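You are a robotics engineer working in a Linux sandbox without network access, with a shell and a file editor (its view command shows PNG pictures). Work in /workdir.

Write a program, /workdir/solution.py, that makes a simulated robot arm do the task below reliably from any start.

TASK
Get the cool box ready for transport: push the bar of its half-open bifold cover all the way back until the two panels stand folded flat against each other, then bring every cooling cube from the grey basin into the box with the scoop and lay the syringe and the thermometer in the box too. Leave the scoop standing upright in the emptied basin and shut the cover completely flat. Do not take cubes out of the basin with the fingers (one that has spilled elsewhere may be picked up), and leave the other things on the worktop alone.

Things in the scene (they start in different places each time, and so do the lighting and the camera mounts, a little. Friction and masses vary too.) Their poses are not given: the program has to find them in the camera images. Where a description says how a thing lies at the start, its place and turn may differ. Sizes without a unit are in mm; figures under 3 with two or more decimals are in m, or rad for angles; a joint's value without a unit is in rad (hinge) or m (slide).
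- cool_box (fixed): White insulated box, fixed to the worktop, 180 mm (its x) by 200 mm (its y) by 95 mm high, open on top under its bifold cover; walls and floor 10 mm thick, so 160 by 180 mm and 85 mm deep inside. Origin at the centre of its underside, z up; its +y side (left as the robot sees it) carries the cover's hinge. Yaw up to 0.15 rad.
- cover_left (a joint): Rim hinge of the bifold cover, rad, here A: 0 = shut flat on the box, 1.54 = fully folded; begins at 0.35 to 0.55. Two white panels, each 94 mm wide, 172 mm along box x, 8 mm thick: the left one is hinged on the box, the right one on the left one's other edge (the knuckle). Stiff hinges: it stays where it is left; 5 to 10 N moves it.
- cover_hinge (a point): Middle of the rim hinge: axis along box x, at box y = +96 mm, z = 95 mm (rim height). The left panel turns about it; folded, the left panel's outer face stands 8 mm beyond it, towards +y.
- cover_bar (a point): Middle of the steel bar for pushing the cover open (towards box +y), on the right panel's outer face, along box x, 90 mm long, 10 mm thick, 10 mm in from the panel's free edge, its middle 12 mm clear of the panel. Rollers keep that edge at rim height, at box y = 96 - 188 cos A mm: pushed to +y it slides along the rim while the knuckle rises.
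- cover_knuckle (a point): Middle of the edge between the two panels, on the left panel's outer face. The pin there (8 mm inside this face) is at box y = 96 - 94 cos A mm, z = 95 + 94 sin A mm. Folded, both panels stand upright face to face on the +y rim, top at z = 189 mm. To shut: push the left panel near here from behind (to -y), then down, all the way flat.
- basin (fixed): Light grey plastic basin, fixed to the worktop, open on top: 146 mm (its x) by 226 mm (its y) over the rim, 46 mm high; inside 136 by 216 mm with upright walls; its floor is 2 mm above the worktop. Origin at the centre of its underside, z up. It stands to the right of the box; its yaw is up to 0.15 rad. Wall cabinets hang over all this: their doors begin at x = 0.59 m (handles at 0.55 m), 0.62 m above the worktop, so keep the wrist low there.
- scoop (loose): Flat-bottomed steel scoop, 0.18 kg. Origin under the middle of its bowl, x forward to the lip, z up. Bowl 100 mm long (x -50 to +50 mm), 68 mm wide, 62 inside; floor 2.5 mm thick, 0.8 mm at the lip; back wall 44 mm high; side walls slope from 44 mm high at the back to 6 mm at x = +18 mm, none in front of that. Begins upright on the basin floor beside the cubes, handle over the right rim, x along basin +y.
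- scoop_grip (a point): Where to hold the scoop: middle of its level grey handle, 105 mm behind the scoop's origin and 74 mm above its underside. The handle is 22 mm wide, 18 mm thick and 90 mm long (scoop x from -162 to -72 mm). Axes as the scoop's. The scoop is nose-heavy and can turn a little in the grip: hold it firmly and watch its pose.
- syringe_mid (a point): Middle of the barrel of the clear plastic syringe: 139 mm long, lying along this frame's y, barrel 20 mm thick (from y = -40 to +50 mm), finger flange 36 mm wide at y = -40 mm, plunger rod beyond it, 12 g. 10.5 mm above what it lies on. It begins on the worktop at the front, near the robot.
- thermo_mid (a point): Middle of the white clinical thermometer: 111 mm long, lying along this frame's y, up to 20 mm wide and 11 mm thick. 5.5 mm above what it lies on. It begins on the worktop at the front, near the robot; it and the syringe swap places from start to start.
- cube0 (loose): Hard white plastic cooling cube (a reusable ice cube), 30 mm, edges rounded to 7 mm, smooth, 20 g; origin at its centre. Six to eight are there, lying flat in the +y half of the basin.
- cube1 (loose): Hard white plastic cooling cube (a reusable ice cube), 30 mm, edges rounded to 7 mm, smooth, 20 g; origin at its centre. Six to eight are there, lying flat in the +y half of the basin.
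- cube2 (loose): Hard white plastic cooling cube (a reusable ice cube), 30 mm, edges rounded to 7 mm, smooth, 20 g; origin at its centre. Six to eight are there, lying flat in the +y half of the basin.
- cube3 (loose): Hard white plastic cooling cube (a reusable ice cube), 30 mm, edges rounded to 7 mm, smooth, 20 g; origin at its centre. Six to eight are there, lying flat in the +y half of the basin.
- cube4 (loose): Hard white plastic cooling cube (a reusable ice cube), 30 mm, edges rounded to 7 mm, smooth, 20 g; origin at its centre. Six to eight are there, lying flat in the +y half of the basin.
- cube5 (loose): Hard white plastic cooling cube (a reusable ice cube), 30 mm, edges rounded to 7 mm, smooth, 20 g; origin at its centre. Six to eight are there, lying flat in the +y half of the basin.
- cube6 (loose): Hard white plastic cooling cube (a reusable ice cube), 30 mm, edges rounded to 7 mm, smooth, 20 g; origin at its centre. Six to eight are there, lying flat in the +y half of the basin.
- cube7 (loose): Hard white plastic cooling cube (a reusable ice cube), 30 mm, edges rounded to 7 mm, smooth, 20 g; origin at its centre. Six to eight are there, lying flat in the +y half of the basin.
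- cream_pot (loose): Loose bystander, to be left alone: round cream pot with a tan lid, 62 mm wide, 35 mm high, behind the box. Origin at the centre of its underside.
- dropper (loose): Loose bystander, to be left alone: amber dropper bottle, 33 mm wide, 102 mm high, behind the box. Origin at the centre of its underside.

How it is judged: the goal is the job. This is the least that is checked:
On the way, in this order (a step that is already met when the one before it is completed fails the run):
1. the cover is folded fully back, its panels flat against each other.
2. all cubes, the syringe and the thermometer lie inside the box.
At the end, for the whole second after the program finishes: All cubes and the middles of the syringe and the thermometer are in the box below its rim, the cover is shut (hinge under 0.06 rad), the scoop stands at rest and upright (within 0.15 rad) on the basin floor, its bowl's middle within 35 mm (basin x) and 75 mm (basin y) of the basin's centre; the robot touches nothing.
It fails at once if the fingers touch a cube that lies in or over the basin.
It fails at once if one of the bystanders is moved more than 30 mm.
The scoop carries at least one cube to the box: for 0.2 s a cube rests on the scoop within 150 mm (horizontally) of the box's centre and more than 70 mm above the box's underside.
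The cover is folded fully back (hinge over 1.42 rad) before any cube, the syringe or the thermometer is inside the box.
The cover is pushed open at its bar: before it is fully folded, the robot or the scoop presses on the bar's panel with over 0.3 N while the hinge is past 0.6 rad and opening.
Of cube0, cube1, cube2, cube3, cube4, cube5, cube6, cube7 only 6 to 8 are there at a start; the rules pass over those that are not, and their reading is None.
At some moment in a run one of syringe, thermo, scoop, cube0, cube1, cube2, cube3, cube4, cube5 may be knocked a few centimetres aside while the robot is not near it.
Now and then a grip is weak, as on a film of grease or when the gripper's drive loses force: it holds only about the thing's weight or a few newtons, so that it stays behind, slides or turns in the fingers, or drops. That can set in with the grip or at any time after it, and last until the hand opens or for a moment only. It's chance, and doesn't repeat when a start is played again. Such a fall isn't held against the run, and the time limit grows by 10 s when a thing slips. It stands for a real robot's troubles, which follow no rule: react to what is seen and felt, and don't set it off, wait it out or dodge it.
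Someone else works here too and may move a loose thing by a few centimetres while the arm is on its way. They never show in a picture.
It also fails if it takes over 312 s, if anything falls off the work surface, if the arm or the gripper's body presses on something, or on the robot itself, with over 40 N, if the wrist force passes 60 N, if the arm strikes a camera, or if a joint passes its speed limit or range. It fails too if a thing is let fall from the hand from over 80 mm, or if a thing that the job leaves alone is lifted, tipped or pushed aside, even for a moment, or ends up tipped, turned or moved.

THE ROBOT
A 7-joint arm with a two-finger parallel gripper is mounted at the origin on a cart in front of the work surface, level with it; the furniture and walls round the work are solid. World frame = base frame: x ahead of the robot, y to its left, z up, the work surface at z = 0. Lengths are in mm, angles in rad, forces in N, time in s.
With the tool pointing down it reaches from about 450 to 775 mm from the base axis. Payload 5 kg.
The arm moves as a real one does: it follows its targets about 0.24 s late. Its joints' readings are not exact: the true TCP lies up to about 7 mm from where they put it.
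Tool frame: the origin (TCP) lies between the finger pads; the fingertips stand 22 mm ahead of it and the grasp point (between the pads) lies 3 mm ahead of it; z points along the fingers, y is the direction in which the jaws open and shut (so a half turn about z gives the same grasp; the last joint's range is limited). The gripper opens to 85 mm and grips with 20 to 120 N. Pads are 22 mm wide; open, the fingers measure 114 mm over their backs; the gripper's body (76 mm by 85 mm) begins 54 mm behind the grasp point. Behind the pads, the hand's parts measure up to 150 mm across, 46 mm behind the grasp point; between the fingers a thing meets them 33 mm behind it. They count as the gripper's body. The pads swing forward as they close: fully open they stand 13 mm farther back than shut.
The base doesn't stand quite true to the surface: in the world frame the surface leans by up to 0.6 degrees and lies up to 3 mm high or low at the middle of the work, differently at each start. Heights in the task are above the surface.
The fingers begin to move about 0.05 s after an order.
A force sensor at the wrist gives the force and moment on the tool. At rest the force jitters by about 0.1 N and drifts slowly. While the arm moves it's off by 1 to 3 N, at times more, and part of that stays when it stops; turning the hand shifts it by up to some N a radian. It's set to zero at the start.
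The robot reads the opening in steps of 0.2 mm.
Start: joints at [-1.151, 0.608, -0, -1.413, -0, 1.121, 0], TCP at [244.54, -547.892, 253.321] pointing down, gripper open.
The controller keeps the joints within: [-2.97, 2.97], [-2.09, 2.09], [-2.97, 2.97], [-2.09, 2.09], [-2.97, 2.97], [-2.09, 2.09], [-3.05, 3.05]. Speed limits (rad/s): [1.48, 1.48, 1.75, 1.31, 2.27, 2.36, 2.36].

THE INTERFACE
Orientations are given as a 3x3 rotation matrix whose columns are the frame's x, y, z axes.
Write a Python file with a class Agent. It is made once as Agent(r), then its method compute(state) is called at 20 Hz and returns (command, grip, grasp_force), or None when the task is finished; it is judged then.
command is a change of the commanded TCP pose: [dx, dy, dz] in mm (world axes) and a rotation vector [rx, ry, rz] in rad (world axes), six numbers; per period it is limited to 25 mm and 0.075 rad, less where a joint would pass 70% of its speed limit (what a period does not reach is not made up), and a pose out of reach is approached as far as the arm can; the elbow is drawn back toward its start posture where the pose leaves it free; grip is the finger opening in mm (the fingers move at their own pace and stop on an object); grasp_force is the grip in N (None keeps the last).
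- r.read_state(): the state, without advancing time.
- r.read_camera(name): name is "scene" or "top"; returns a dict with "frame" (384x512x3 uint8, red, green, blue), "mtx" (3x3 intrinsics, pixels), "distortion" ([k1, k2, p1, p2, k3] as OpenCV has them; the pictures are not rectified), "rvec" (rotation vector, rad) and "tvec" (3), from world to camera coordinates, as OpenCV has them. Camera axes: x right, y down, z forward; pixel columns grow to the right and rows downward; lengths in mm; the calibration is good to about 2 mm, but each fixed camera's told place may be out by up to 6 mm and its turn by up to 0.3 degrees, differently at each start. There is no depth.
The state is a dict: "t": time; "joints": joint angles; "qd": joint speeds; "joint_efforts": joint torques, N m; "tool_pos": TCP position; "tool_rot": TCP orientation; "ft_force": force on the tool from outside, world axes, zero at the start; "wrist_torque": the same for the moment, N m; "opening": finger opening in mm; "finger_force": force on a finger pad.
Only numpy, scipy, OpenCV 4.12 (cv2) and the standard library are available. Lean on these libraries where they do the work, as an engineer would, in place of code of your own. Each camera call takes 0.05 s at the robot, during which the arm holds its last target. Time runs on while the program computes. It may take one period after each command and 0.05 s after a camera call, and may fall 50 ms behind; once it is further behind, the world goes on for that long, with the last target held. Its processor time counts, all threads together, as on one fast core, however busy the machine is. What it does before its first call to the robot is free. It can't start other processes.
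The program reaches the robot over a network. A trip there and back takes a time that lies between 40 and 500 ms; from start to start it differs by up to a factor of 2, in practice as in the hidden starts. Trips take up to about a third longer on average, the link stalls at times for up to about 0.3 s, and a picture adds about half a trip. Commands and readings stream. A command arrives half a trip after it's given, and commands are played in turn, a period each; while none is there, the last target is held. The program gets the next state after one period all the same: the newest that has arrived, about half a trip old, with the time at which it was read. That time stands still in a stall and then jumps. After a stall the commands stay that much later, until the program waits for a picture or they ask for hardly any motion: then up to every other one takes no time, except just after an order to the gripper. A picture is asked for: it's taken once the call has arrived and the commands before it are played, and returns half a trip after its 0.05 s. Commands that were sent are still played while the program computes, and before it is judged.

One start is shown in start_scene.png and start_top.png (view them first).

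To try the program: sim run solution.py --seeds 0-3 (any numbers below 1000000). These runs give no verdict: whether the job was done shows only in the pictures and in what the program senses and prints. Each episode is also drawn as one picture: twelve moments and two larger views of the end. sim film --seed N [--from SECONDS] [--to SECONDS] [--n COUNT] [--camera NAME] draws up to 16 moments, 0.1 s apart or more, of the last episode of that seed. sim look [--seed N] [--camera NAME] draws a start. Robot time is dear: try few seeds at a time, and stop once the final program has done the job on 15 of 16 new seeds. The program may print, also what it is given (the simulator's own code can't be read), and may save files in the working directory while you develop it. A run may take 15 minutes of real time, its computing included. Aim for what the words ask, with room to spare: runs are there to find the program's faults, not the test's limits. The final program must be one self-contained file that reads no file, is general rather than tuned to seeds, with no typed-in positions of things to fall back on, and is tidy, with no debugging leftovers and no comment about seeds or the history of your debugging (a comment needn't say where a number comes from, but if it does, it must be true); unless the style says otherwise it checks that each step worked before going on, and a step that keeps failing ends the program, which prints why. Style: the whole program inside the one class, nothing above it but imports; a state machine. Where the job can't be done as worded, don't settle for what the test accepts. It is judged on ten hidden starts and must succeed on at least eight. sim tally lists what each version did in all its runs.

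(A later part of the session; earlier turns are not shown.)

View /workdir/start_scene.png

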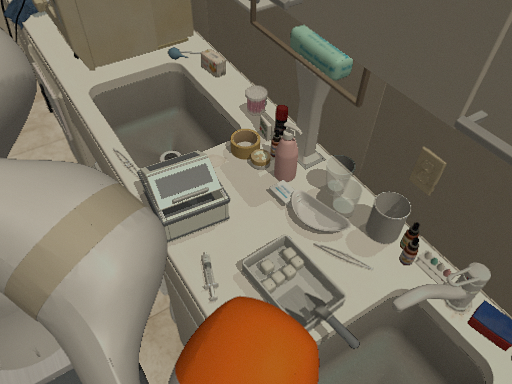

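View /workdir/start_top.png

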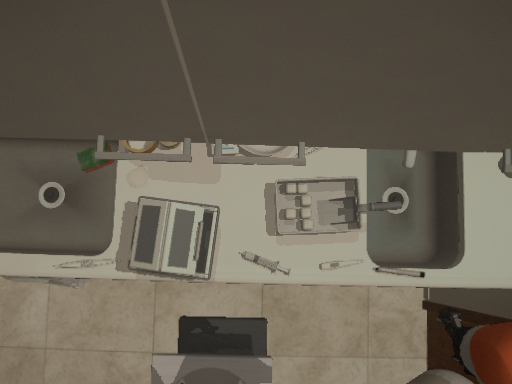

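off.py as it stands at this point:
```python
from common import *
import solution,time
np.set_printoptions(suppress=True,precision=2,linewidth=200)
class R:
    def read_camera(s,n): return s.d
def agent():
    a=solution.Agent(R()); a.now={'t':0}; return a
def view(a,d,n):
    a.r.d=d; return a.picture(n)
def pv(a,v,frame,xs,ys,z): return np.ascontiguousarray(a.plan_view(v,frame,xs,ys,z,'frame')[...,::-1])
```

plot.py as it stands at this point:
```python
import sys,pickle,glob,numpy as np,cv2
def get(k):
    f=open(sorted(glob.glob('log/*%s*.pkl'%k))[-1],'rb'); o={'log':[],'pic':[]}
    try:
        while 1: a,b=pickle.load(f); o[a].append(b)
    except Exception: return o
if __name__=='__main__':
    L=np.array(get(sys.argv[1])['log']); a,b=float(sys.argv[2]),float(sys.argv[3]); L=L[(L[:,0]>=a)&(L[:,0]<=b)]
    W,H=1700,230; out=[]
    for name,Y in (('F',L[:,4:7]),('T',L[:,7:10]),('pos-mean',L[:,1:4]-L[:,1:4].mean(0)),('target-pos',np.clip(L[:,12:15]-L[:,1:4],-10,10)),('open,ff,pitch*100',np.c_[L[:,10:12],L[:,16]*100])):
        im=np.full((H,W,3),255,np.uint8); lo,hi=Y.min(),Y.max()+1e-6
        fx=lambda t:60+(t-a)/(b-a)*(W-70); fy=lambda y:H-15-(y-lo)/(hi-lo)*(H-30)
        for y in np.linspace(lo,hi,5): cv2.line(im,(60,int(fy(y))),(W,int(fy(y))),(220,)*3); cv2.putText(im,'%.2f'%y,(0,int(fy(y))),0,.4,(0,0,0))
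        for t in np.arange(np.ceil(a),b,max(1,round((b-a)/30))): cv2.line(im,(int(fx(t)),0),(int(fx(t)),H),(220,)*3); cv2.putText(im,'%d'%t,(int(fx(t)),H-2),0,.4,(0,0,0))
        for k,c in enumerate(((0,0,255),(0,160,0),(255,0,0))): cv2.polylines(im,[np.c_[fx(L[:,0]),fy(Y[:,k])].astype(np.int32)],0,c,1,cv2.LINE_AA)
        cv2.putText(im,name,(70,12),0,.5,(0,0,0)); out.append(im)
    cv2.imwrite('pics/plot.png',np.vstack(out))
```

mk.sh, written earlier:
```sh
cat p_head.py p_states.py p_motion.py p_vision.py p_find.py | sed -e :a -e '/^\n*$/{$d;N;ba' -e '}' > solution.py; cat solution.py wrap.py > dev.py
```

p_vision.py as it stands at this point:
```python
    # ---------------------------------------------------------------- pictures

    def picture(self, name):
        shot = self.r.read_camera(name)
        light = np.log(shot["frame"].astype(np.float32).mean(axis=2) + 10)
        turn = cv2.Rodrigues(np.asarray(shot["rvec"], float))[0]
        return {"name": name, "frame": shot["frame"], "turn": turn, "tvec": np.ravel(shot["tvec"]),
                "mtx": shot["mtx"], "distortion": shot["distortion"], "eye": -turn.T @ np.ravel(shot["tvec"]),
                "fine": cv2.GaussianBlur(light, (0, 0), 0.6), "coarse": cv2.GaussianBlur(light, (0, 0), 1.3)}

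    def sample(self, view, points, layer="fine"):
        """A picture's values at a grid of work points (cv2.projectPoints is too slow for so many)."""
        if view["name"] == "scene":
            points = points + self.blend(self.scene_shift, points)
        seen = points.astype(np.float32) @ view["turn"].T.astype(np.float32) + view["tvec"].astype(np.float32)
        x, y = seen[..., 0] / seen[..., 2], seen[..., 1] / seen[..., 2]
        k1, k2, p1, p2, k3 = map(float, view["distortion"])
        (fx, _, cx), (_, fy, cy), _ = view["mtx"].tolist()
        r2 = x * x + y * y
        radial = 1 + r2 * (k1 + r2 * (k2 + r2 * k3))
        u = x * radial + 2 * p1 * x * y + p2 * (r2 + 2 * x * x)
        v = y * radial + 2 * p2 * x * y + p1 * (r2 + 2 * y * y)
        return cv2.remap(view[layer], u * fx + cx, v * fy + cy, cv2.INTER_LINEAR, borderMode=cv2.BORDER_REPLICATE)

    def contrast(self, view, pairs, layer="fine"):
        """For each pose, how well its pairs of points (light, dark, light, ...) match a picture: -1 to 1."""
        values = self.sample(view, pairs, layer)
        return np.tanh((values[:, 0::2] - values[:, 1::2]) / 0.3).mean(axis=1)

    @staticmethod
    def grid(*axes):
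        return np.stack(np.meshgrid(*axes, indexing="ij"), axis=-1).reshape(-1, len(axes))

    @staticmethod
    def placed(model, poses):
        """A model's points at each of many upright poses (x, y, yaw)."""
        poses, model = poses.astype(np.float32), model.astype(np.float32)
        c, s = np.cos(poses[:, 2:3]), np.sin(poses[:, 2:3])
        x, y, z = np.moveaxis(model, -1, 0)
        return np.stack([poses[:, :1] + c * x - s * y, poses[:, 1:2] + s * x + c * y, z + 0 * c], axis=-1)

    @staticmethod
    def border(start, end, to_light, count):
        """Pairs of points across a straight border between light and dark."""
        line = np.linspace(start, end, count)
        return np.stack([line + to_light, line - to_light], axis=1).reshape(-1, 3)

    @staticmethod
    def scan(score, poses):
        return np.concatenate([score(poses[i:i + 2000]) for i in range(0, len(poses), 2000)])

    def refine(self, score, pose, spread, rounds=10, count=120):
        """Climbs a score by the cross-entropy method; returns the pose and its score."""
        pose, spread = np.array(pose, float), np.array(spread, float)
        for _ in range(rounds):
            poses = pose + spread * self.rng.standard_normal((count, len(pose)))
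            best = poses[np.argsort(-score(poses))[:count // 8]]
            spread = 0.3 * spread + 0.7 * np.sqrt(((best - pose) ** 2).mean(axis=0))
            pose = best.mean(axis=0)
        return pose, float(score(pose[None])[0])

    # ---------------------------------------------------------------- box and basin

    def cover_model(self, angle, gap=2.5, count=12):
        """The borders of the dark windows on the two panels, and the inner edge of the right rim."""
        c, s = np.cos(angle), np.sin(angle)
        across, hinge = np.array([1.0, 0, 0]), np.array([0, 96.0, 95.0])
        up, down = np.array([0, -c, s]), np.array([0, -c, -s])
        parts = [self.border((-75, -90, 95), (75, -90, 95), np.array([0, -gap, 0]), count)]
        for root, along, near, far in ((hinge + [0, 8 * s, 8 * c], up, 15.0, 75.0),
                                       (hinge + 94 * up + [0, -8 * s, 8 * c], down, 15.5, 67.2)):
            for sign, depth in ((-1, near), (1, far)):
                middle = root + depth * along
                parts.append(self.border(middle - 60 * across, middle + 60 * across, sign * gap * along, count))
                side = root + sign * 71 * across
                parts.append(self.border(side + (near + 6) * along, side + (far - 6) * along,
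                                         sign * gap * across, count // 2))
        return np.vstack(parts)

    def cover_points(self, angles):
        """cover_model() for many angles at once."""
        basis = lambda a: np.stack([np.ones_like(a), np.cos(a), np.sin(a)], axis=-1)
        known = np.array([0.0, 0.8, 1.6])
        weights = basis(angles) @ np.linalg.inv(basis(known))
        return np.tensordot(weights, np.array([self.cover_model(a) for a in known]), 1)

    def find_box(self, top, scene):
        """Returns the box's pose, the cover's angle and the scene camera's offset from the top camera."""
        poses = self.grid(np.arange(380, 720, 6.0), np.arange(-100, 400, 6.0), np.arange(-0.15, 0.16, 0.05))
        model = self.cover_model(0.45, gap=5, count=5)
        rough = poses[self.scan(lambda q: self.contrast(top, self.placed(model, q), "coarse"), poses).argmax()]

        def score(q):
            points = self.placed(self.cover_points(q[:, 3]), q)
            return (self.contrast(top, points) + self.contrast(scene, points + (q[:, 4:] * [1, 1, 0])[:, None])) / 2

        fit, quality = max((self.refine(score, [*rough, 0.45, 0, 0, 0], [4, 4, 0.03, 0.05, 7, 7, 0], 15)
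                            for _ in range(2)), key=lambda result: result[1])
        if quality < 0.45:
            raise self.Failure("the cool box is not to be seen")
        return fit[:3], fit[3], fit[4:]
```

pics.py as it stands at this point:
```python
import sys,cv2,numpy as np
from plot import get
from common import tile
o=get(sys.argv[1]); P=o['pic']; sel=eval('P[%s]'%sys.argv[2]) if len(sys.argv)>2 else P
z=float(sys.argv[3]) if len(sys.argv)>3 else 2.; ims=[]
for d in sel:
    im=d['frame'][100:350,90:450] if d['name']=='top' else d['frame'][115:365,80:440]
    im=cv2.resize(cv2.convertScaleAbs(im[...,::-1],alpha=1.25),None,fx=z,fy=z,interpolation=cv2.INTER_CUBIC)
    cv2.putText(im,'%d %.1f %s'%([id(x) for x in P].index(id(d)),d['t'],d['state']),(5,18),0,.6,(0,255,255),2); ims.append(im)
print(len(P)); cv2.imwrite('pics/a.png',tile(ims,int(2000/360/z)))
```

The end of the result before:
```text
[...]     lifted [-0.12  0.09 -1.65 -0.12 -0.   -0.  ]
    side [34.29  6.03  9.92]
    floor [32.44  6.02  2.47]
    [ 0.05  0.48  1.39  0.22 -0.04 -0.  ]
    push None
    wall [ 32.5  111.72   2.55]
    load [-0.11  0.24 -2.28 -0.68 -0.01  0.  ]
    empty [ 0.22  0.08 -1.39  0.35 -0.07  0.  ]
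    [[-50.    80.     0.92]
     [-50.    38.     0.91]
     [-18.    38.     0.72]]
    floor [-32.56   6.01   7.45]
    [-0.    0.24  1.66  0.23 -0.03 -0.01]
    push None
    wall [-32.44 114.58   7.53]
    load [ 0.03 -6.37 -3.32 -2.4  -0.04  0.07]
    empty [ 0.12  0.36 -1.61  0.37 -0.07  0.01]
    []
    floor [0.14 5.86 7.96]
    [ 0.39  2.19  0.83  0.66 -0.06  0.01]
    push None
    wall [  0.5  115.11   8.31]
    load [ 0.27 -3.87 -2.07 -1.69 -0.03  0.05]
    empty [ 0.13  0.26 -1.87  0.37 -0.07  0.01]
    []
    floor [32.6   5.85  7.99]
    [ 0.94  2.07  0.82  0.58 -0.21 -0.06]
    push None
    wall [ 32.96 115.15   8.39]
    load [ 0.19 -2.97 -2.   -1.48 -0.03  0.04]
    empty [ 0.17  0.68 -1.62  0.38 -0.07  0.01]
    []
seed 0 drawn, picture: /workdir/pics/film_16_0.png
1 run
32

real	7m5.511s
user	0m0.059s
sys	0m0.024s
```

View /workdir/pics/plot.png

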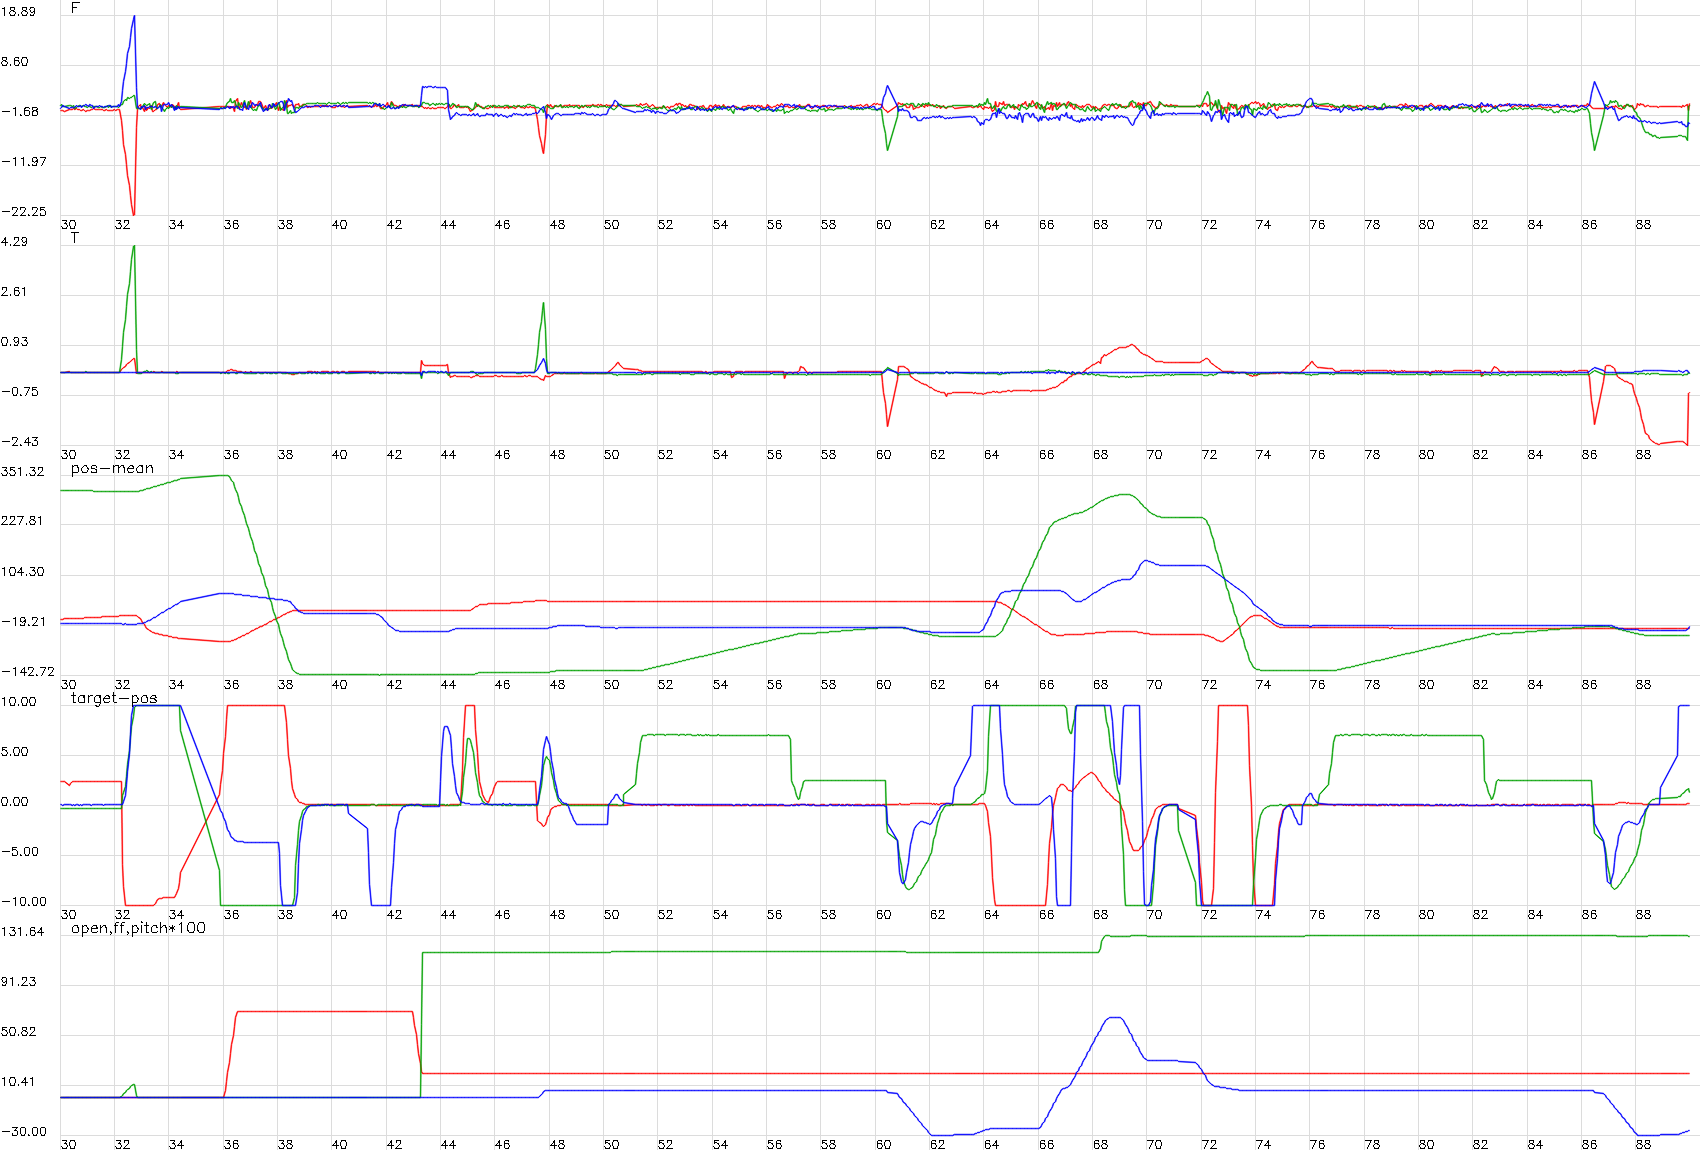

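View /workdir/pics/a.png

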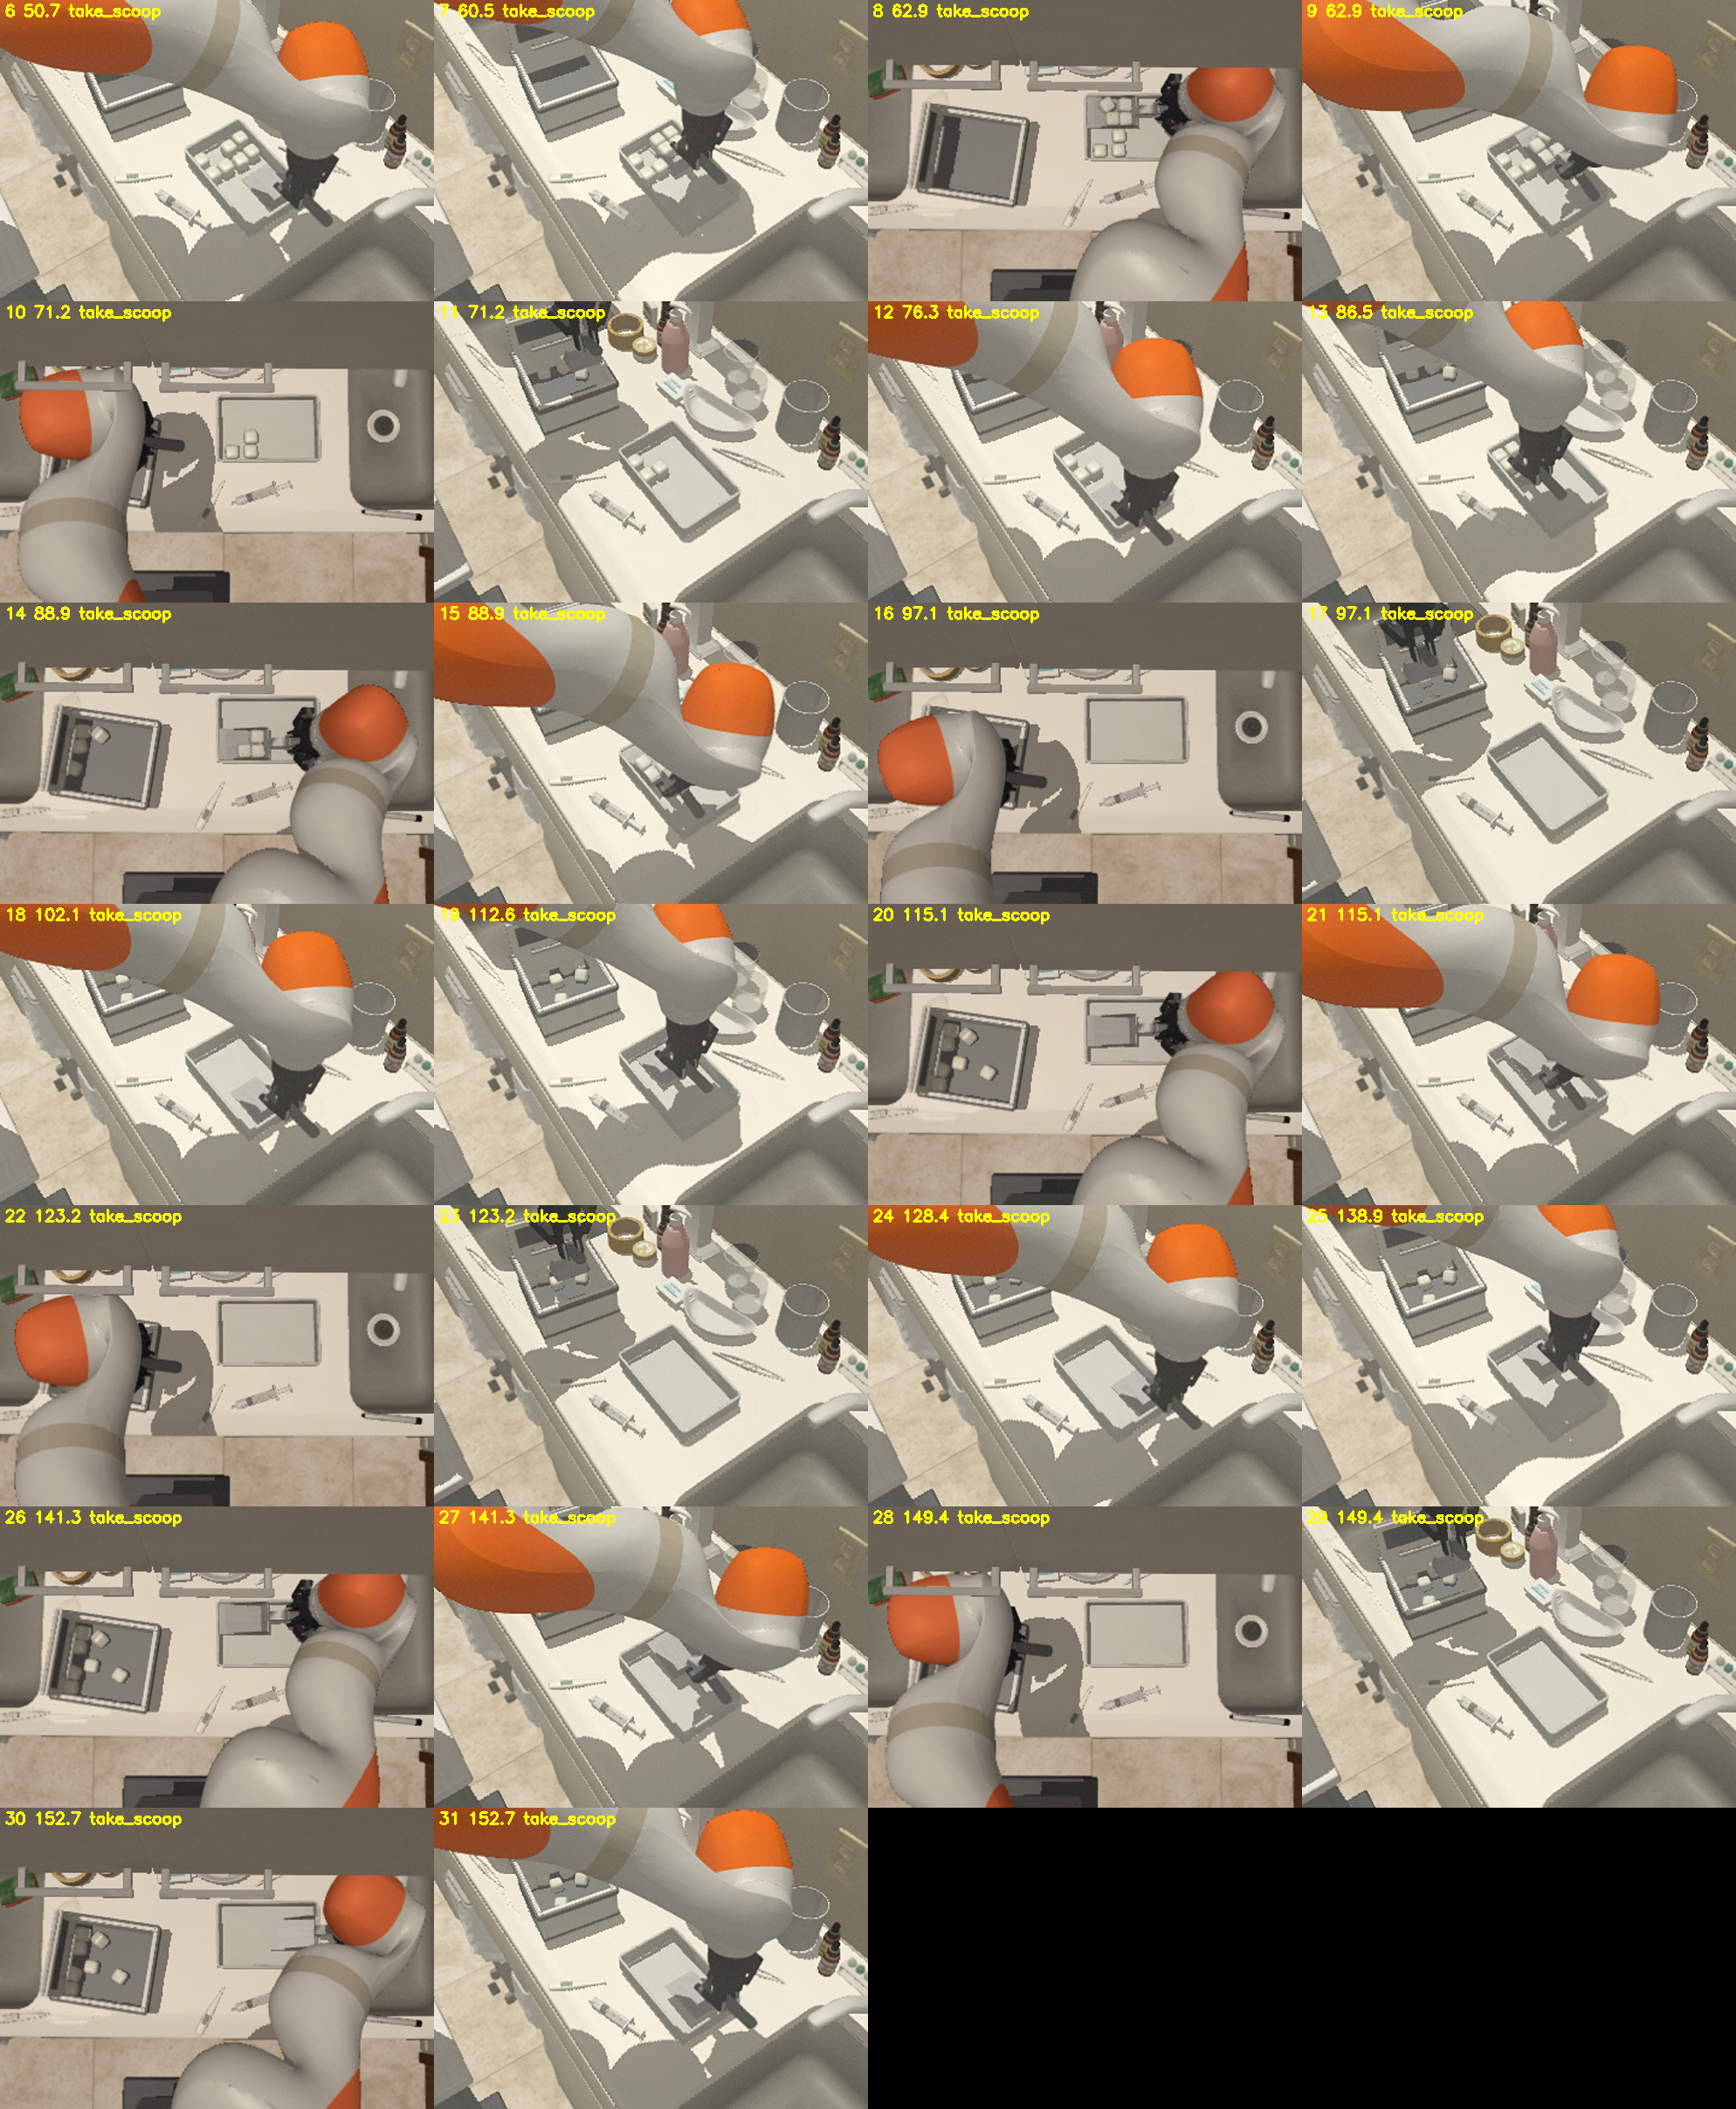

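```bash
cd /workdir; export OMP_NUM_THREADS=1; cat > p_items.py <<'E'
    @staticmethod
    def item_drawing(name):
        """How dark a thing looks from above, at 1 mm a pixel, with its long axis along the rows' index."""
        image = np.zeros((161, 161), np.float32)

        def part(outline, fill, rim):
            corners = np.array([(80 + w, 80 + y) for y, w in outline] + [(80 - w, 80 + y) for y, w in outline[::-1]])
            cv2.fillPoly(image, [corners], fill)
            cv2.polylines(image, [corners], True, rim, 2)

        if name == "syringe":
            part([(-73, 4), (-40, 4)], 0.1, 0.3)
            part([(50, 2), (63, 2)], 0.3, 0.3)
            part([(-40, 10), (50, 10)], 0.35, 0.5)
            part([(14, 8), (25, 8)], 1.0, 1.0)
            part([(-41, 17), (-40, 17)], 0.5, 0.5)
            part([(-74, 10), (-73, 10)], 0.5, 0.5)
        else:
            part([(-55, 2), (-30, 5), (0, 9), (20, 10), (50, 9), (55, 5)], 0.0, 0.55)
            part([(7, 5), (28, 5)], 1.0, 1.0)
        return cv2.GaussianBlur(image, (0, 0), 1.6)

    def find_item(self, name, views, xs, ys):
        """The syringe or the thermometer within a 2.5 mm grid: its pose (x, y, heading) and the match."""
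        drawing, height = self.item_drawing(name), {"syringe": 12.0, "thermometer": 8.0}[name]
        near = cv2.dilate((drawing > 0.05).astype(np.uint8), np.ones((15, 15), np.uint8))
        rows, columns = np.nonzero(near[::2, ::2])
        model = np.c_[2 * rows - 80, 2 * columns - 80, np.full(len(rows), height)]
        shades = drawing[2 * rows, 2 * columns]
        shades = (shades - shades.mean()) / shades.std()

        def score(poses):
            points, total = self.placed(model, poses), 0.0
            for view in views:
                seen = self.sample(view, points, "marks")
                total += seen @ shades / len(shades) / (seen.std(axis=1) + 0.03)
            return total / len(views)

        wide = lambda a: a[0] + 2.5 * np.arange(-32, len(a) + 32)
        plans = [cv2.GaussianBlur(self.plan_view(view, (0, 0, 0), wide(xs), wide(ys), height, "marks"), (0, 0), 0.8)
                 for view in views]
        headings, maps = np.arange(48) * np.pi / 24, []
        for heading in headings:
            spin = cv2.getRotationMatrix2D((80, 80), np.degrees(heading), 0.4) - [[0, 0, 48], [0, 0, 48]]
            pattern, mask = (cv2.warpAffine(a, spin, (65, 65)) for a in (drawing, near.astype(np.float32)))
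            mask /= mask.sum()
            pattern = pattern - (pattern * mask).sum()
            pattern *= mask / np.sqrt((pattern ** 2 * mask).sum())
            match = lambda image, kernel: cv2.matchTemplate(image, kernel, cv2.TM_CCORR)
            maps.append(sum(match(plan, pattern) / (np.sqrt(np.abs(match(plan ** 2, mask) - match(plan, mask) ** 2)) + 0.03)
                            for plan in plans))
        poses = np.c_[self.grid(xs, ys), headings[np.argmax(maps, axis=0).ravel()]]
        fits = [self.refine(score, pose, [2, 2, 0.05], 6, 64) for pose in self.peaks(poses, np.max(maps, axis=0).ravel(), 3, 15)]
        return max(fits, key=lambda result: result[1])

E
python3 - <<'E'
s=open('p_vision.py').read()
s=s.replace('''        turn = cv2.Rodrigues''','''        fine = cv2.GaussianBlur(light, (0, 0), 0.6)
        marks = cv2.morphologyEx(fine, cv2.MORPH_BLACKHAT, cv2.getStructuringElement(cv2.MORPH_ELLIPSE, (11, 11)))
        turn = cv2.Rodrigues''').replace('''"fine": cv2.GaussianBlur(light, (0, 0), 0.6), "coarse": cv2.GaussianBlur(light, (0, 0), 1.3)}''','''"fine": fine, "coarse": cv2.GaussianBlur(light, (0, 0), 1.3), "marks": np.tanh(marks / 0.3)}''')
open('p_vision.py','w').write(s)
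E
sed -i 's/p_find.py/p_find.py p_items.py/' mk.sh; sh mk.sh
cat > t4.py <<'E'
from off import *
from plot import get
ims=[]
def show(a,v,q,n):
    im=pv(a,v,q,np.arange(-85,85,.8),np.arange(-35,35,.8),10)
    im=cv2.convertScaleAbs(im,alpha=1.3); cv2.line(im,(44,0),(44,12),(0,0,255)); cv2.line(im,(44,200),(44,212),(0,0,255)); cv2.putText(im,n,(0,12),0,.45,(255,0,0)); return im
xs,ys=np.arange(340,660,2.5),np.arange(-400,60,2.5)
def run(a,T,S,tag):
  for n in ('syringe','thermometer'):
    out=[]
    for vs in ([T],[S],[T,S]):
        t=time.time(); q,s=a.find_item(n,vs,xs,ys); out.append('%s %.2f'%(q,s)); ims.append(show(a,vs[0],q,'%s %.2f'%(tag,s)))
    print(tag,n[:3],*out,round(time.time()-t,2))
for i,o in enumerate(load()):
    a=agent(); T,S=view(a,o['top'],'top'),view(a,o['scene'],'scene')
    a.box,c,a.scene_shift[:]=a.find_box(T,S); a.basin,a.scene_shift[1]=a.find_basin(T,S); run(a,T,S,str(i))
P=get('1397')['pic']
for i in (2,8,10,14,16,30):
    a=agent(); d=P[10]; a.box,a.basin,a.scene_shift=d['box'],d['basin'],d['shift']
    run(a,view(a,P[i],'top'),view(a,P[i+1],'scene'),'r%d'%i)
cv2.imwrite('pics/a.png',tile(ims,18))
E
python3 t4.py | grep -v basin
```

View /workdir/pics/a.png

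```text
0 syr [408.96 -84.88   1.77] 0.81 [406.91 -88.99   1.76] 0.72 [407.86 -86.16   1.77] 0.73 0.56
0 the [ 390.43 -265.95    1.55] 0.80 [420.6  -58.29   3.45] 0.62 [421.68 -61.67   3.34] 0.61 0.43
1 syr [ 432.2  -203.42    1.85] 0.82 [ 460.81 -116.1     1.58] 0.65 [ 462.08 -113.26    1.56] 0.65 0.51
1 the [ 464.55 -112.52    1.57] 0.81 [ 462.88 -111.29    1.55] 0.73 [ 463.57 -112.02    1.56] 0.76 0.46
2 syr [ 446.42 -110.46    1.55] 0.74 [ 445.41 -106.72    1.57] 0.71 [ 445.95 -108.55    1.56] 0.71 0.87
2 the [ 389.33 -285.06    1.2 ] 0.78 [ 445.35 -100.68    1.48] 0.63 [447.86 -68.44   4.67] 0.59 0.75
3 syr [ 435.95 -230.23    1.62] 0.82 [428.15 -79.23   1.73] 0.66 [428.74 -77.2    1.72] 0.67 0.5
3 the [429.7  -78.73   1.72] 0.81 [429.83 -76.54   1.7 ] 0.72 [429.83 -77.91   1.71] 0.76 0.37
4 syr [ 371.67 -283.04    1.45] 0.82 [ 650.81 -173.02    4.8 ] 0.64 [ 650.36 -174.16    4.8 ] 0.59 0.93
4 the [ 416.42 -100.01    1.79] 0.79 [414.39 -98.43   1.76] 0.70 [415.45 -99.39   1.77] 0.72 0.42
5 syr [ 387.83 -230.08    1.96] 0.82 [ 638.99 -249.02    1.44] 0.61 [ 421.62 -125.37    1.39] 0.62 0.46
5 the [ 421.61 -126.23    1.41] 0.79 [ 422.79 -124.97    1.4 ] 0.75 [ 422.28 -125.68    1.4 ] 0.76 0.43
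6 syr [ 390.47 -324.37    1.63] 0.80 [ 510.08 -118.24    0.06] 0.62 [ 392.5  -169.46    1.12] 0.60 0.85
6 the [ 393.24 -168.44    1.12] 0.78 [ 393.32 -167.35    1.12] 0.74 [ 393.28 -167.86    1.12] 0.76 0.73
7 syr [423.82 -55.98   2.02] 0.82 [419.94 -60.71   2.03] 0.69 [421.95 -57.8    2.02] 0.67 0.9
7 the [ 394.45 -258.9     1.88] 0.79 [426.49 -27.42   3.71] 0.58 [427.3  -27.34   3.79] 0.55 0.76
8 syr [ 408.19 -129.2     1.76] 0.83 [ 407.32 -130.22    1.76] 0.73 [ 407.77 -129.33    1.76] 0.78 0.48
8 the [ 395.22 -308.64    1.31] 0.78 [ 421.24 -100.98    3.46] 0.62 [ 420.79 -101.9     3.51] 0.60 0.39
9 syr [ 378.88 -300.16    1.58] 0.82 [ 515.03 -126.04    6.13] 0.63 [520.51 -35.01   1.93] 0.58 0.56
9 the [525.31 -35.08   1.93] 0.75 [529.56  -9.88   3.65] 0.56 [523.97 -34.83   1.92] 0.62 0.71
10 syr [ 408.21 -206.03    1.75] 0.80 [459.7  -78.43   1.55] 0.64 [460.89 -76.86   1.54] 0.63 0.77
10 the [462.23 -76.95   1.56] 0.79 [461.33 -76.49   1.54] 0.78 [461.76 -76.75   1.55] 0.78 0.42
11 syr [ 500.56 -140.21    0.16] 0.58 [ 554.39 -113.89    0.15] 0.64 [421.78 -42.86   1.95] 0.51 0.51
11 the [ 549.92 -387.3     0.01] 0.59 [ 595.11 -399.23    1.67] 0.53 [ 504.7  -296.16    0.94] 0.49 0.45
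r2 syr [ 432.19 -203.38    1.85] 0.82 [ 428.71 -207.09    1.85] 0.63 [ 430.35 -204.28    1.85] 0.67 0.8
r2 the [ 464.54 -112.59    1.57] 0.80 [ 462.86 -111.21    1.55] 0.67 [ 463.58 -112.04    1.55] 0.72 0.38
r8 syr [ 430.6  -203.39    1.89] 0.77 [ 427.27 -207.31    1.89] 0.62 [ 428.85 -204.56    1.88] 0.64 0.55
r8 the [405.64 -96.93   2.64] 0.80 [ 437.1  -175.      3.67] 0.63 [404.83 -97.97   2.62] 0.64 0.39
r10 syr [ 430.74 -204.14    1.89] 0.82 [ 649.37 -170.76    4.7 ] 0.68 [ 428.95 -204.99    1.88] 0.67 0.55
r10 the [405.21 -96.55   2.64] 0.78 [470.08 -38.87   1.52] 0.63 [407.41 -87.82   3.06] 0.64 0.43
r14 syr [ 430.78 -204.16    1.89] 0.82 [ 427.27 -207.26    1.89] 0.63 [ 428.98 -204.9     1.89] 0.67 0.59
r14 the [405.64 -96.93   2.64] 0.80 [ 437.13 -174.99    3.67] 0.63 [404.75 -97.95   2.62] 0.64 0.42
r16 syr [ 430.77 -204.13    1.89] 0.82 [ 649.38 -171.09    4.7 ] 0.67 [ 428.94 -204.97    1.88] 0.67 0.95
r16 the [404.87 -96.12   2.63] 0.77 [ 437.01 -174.39    3.7 ] 0.63 [ 437.81 -175.02    3.71] 0.60 0.76
r30 syr [ 430.24 -203.36    1.88] 0.72 [ 649.3  -167.03    4.68] 0.76 [ 428.35 -204.65    1.86] 0.63 0.56
r30 the [405.64 -96.93   2.64] 0.80 [ 436.98 -174.43    3.7 ] 0.63 [404.81 -97.96   2.62] 0.64 0.4
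```

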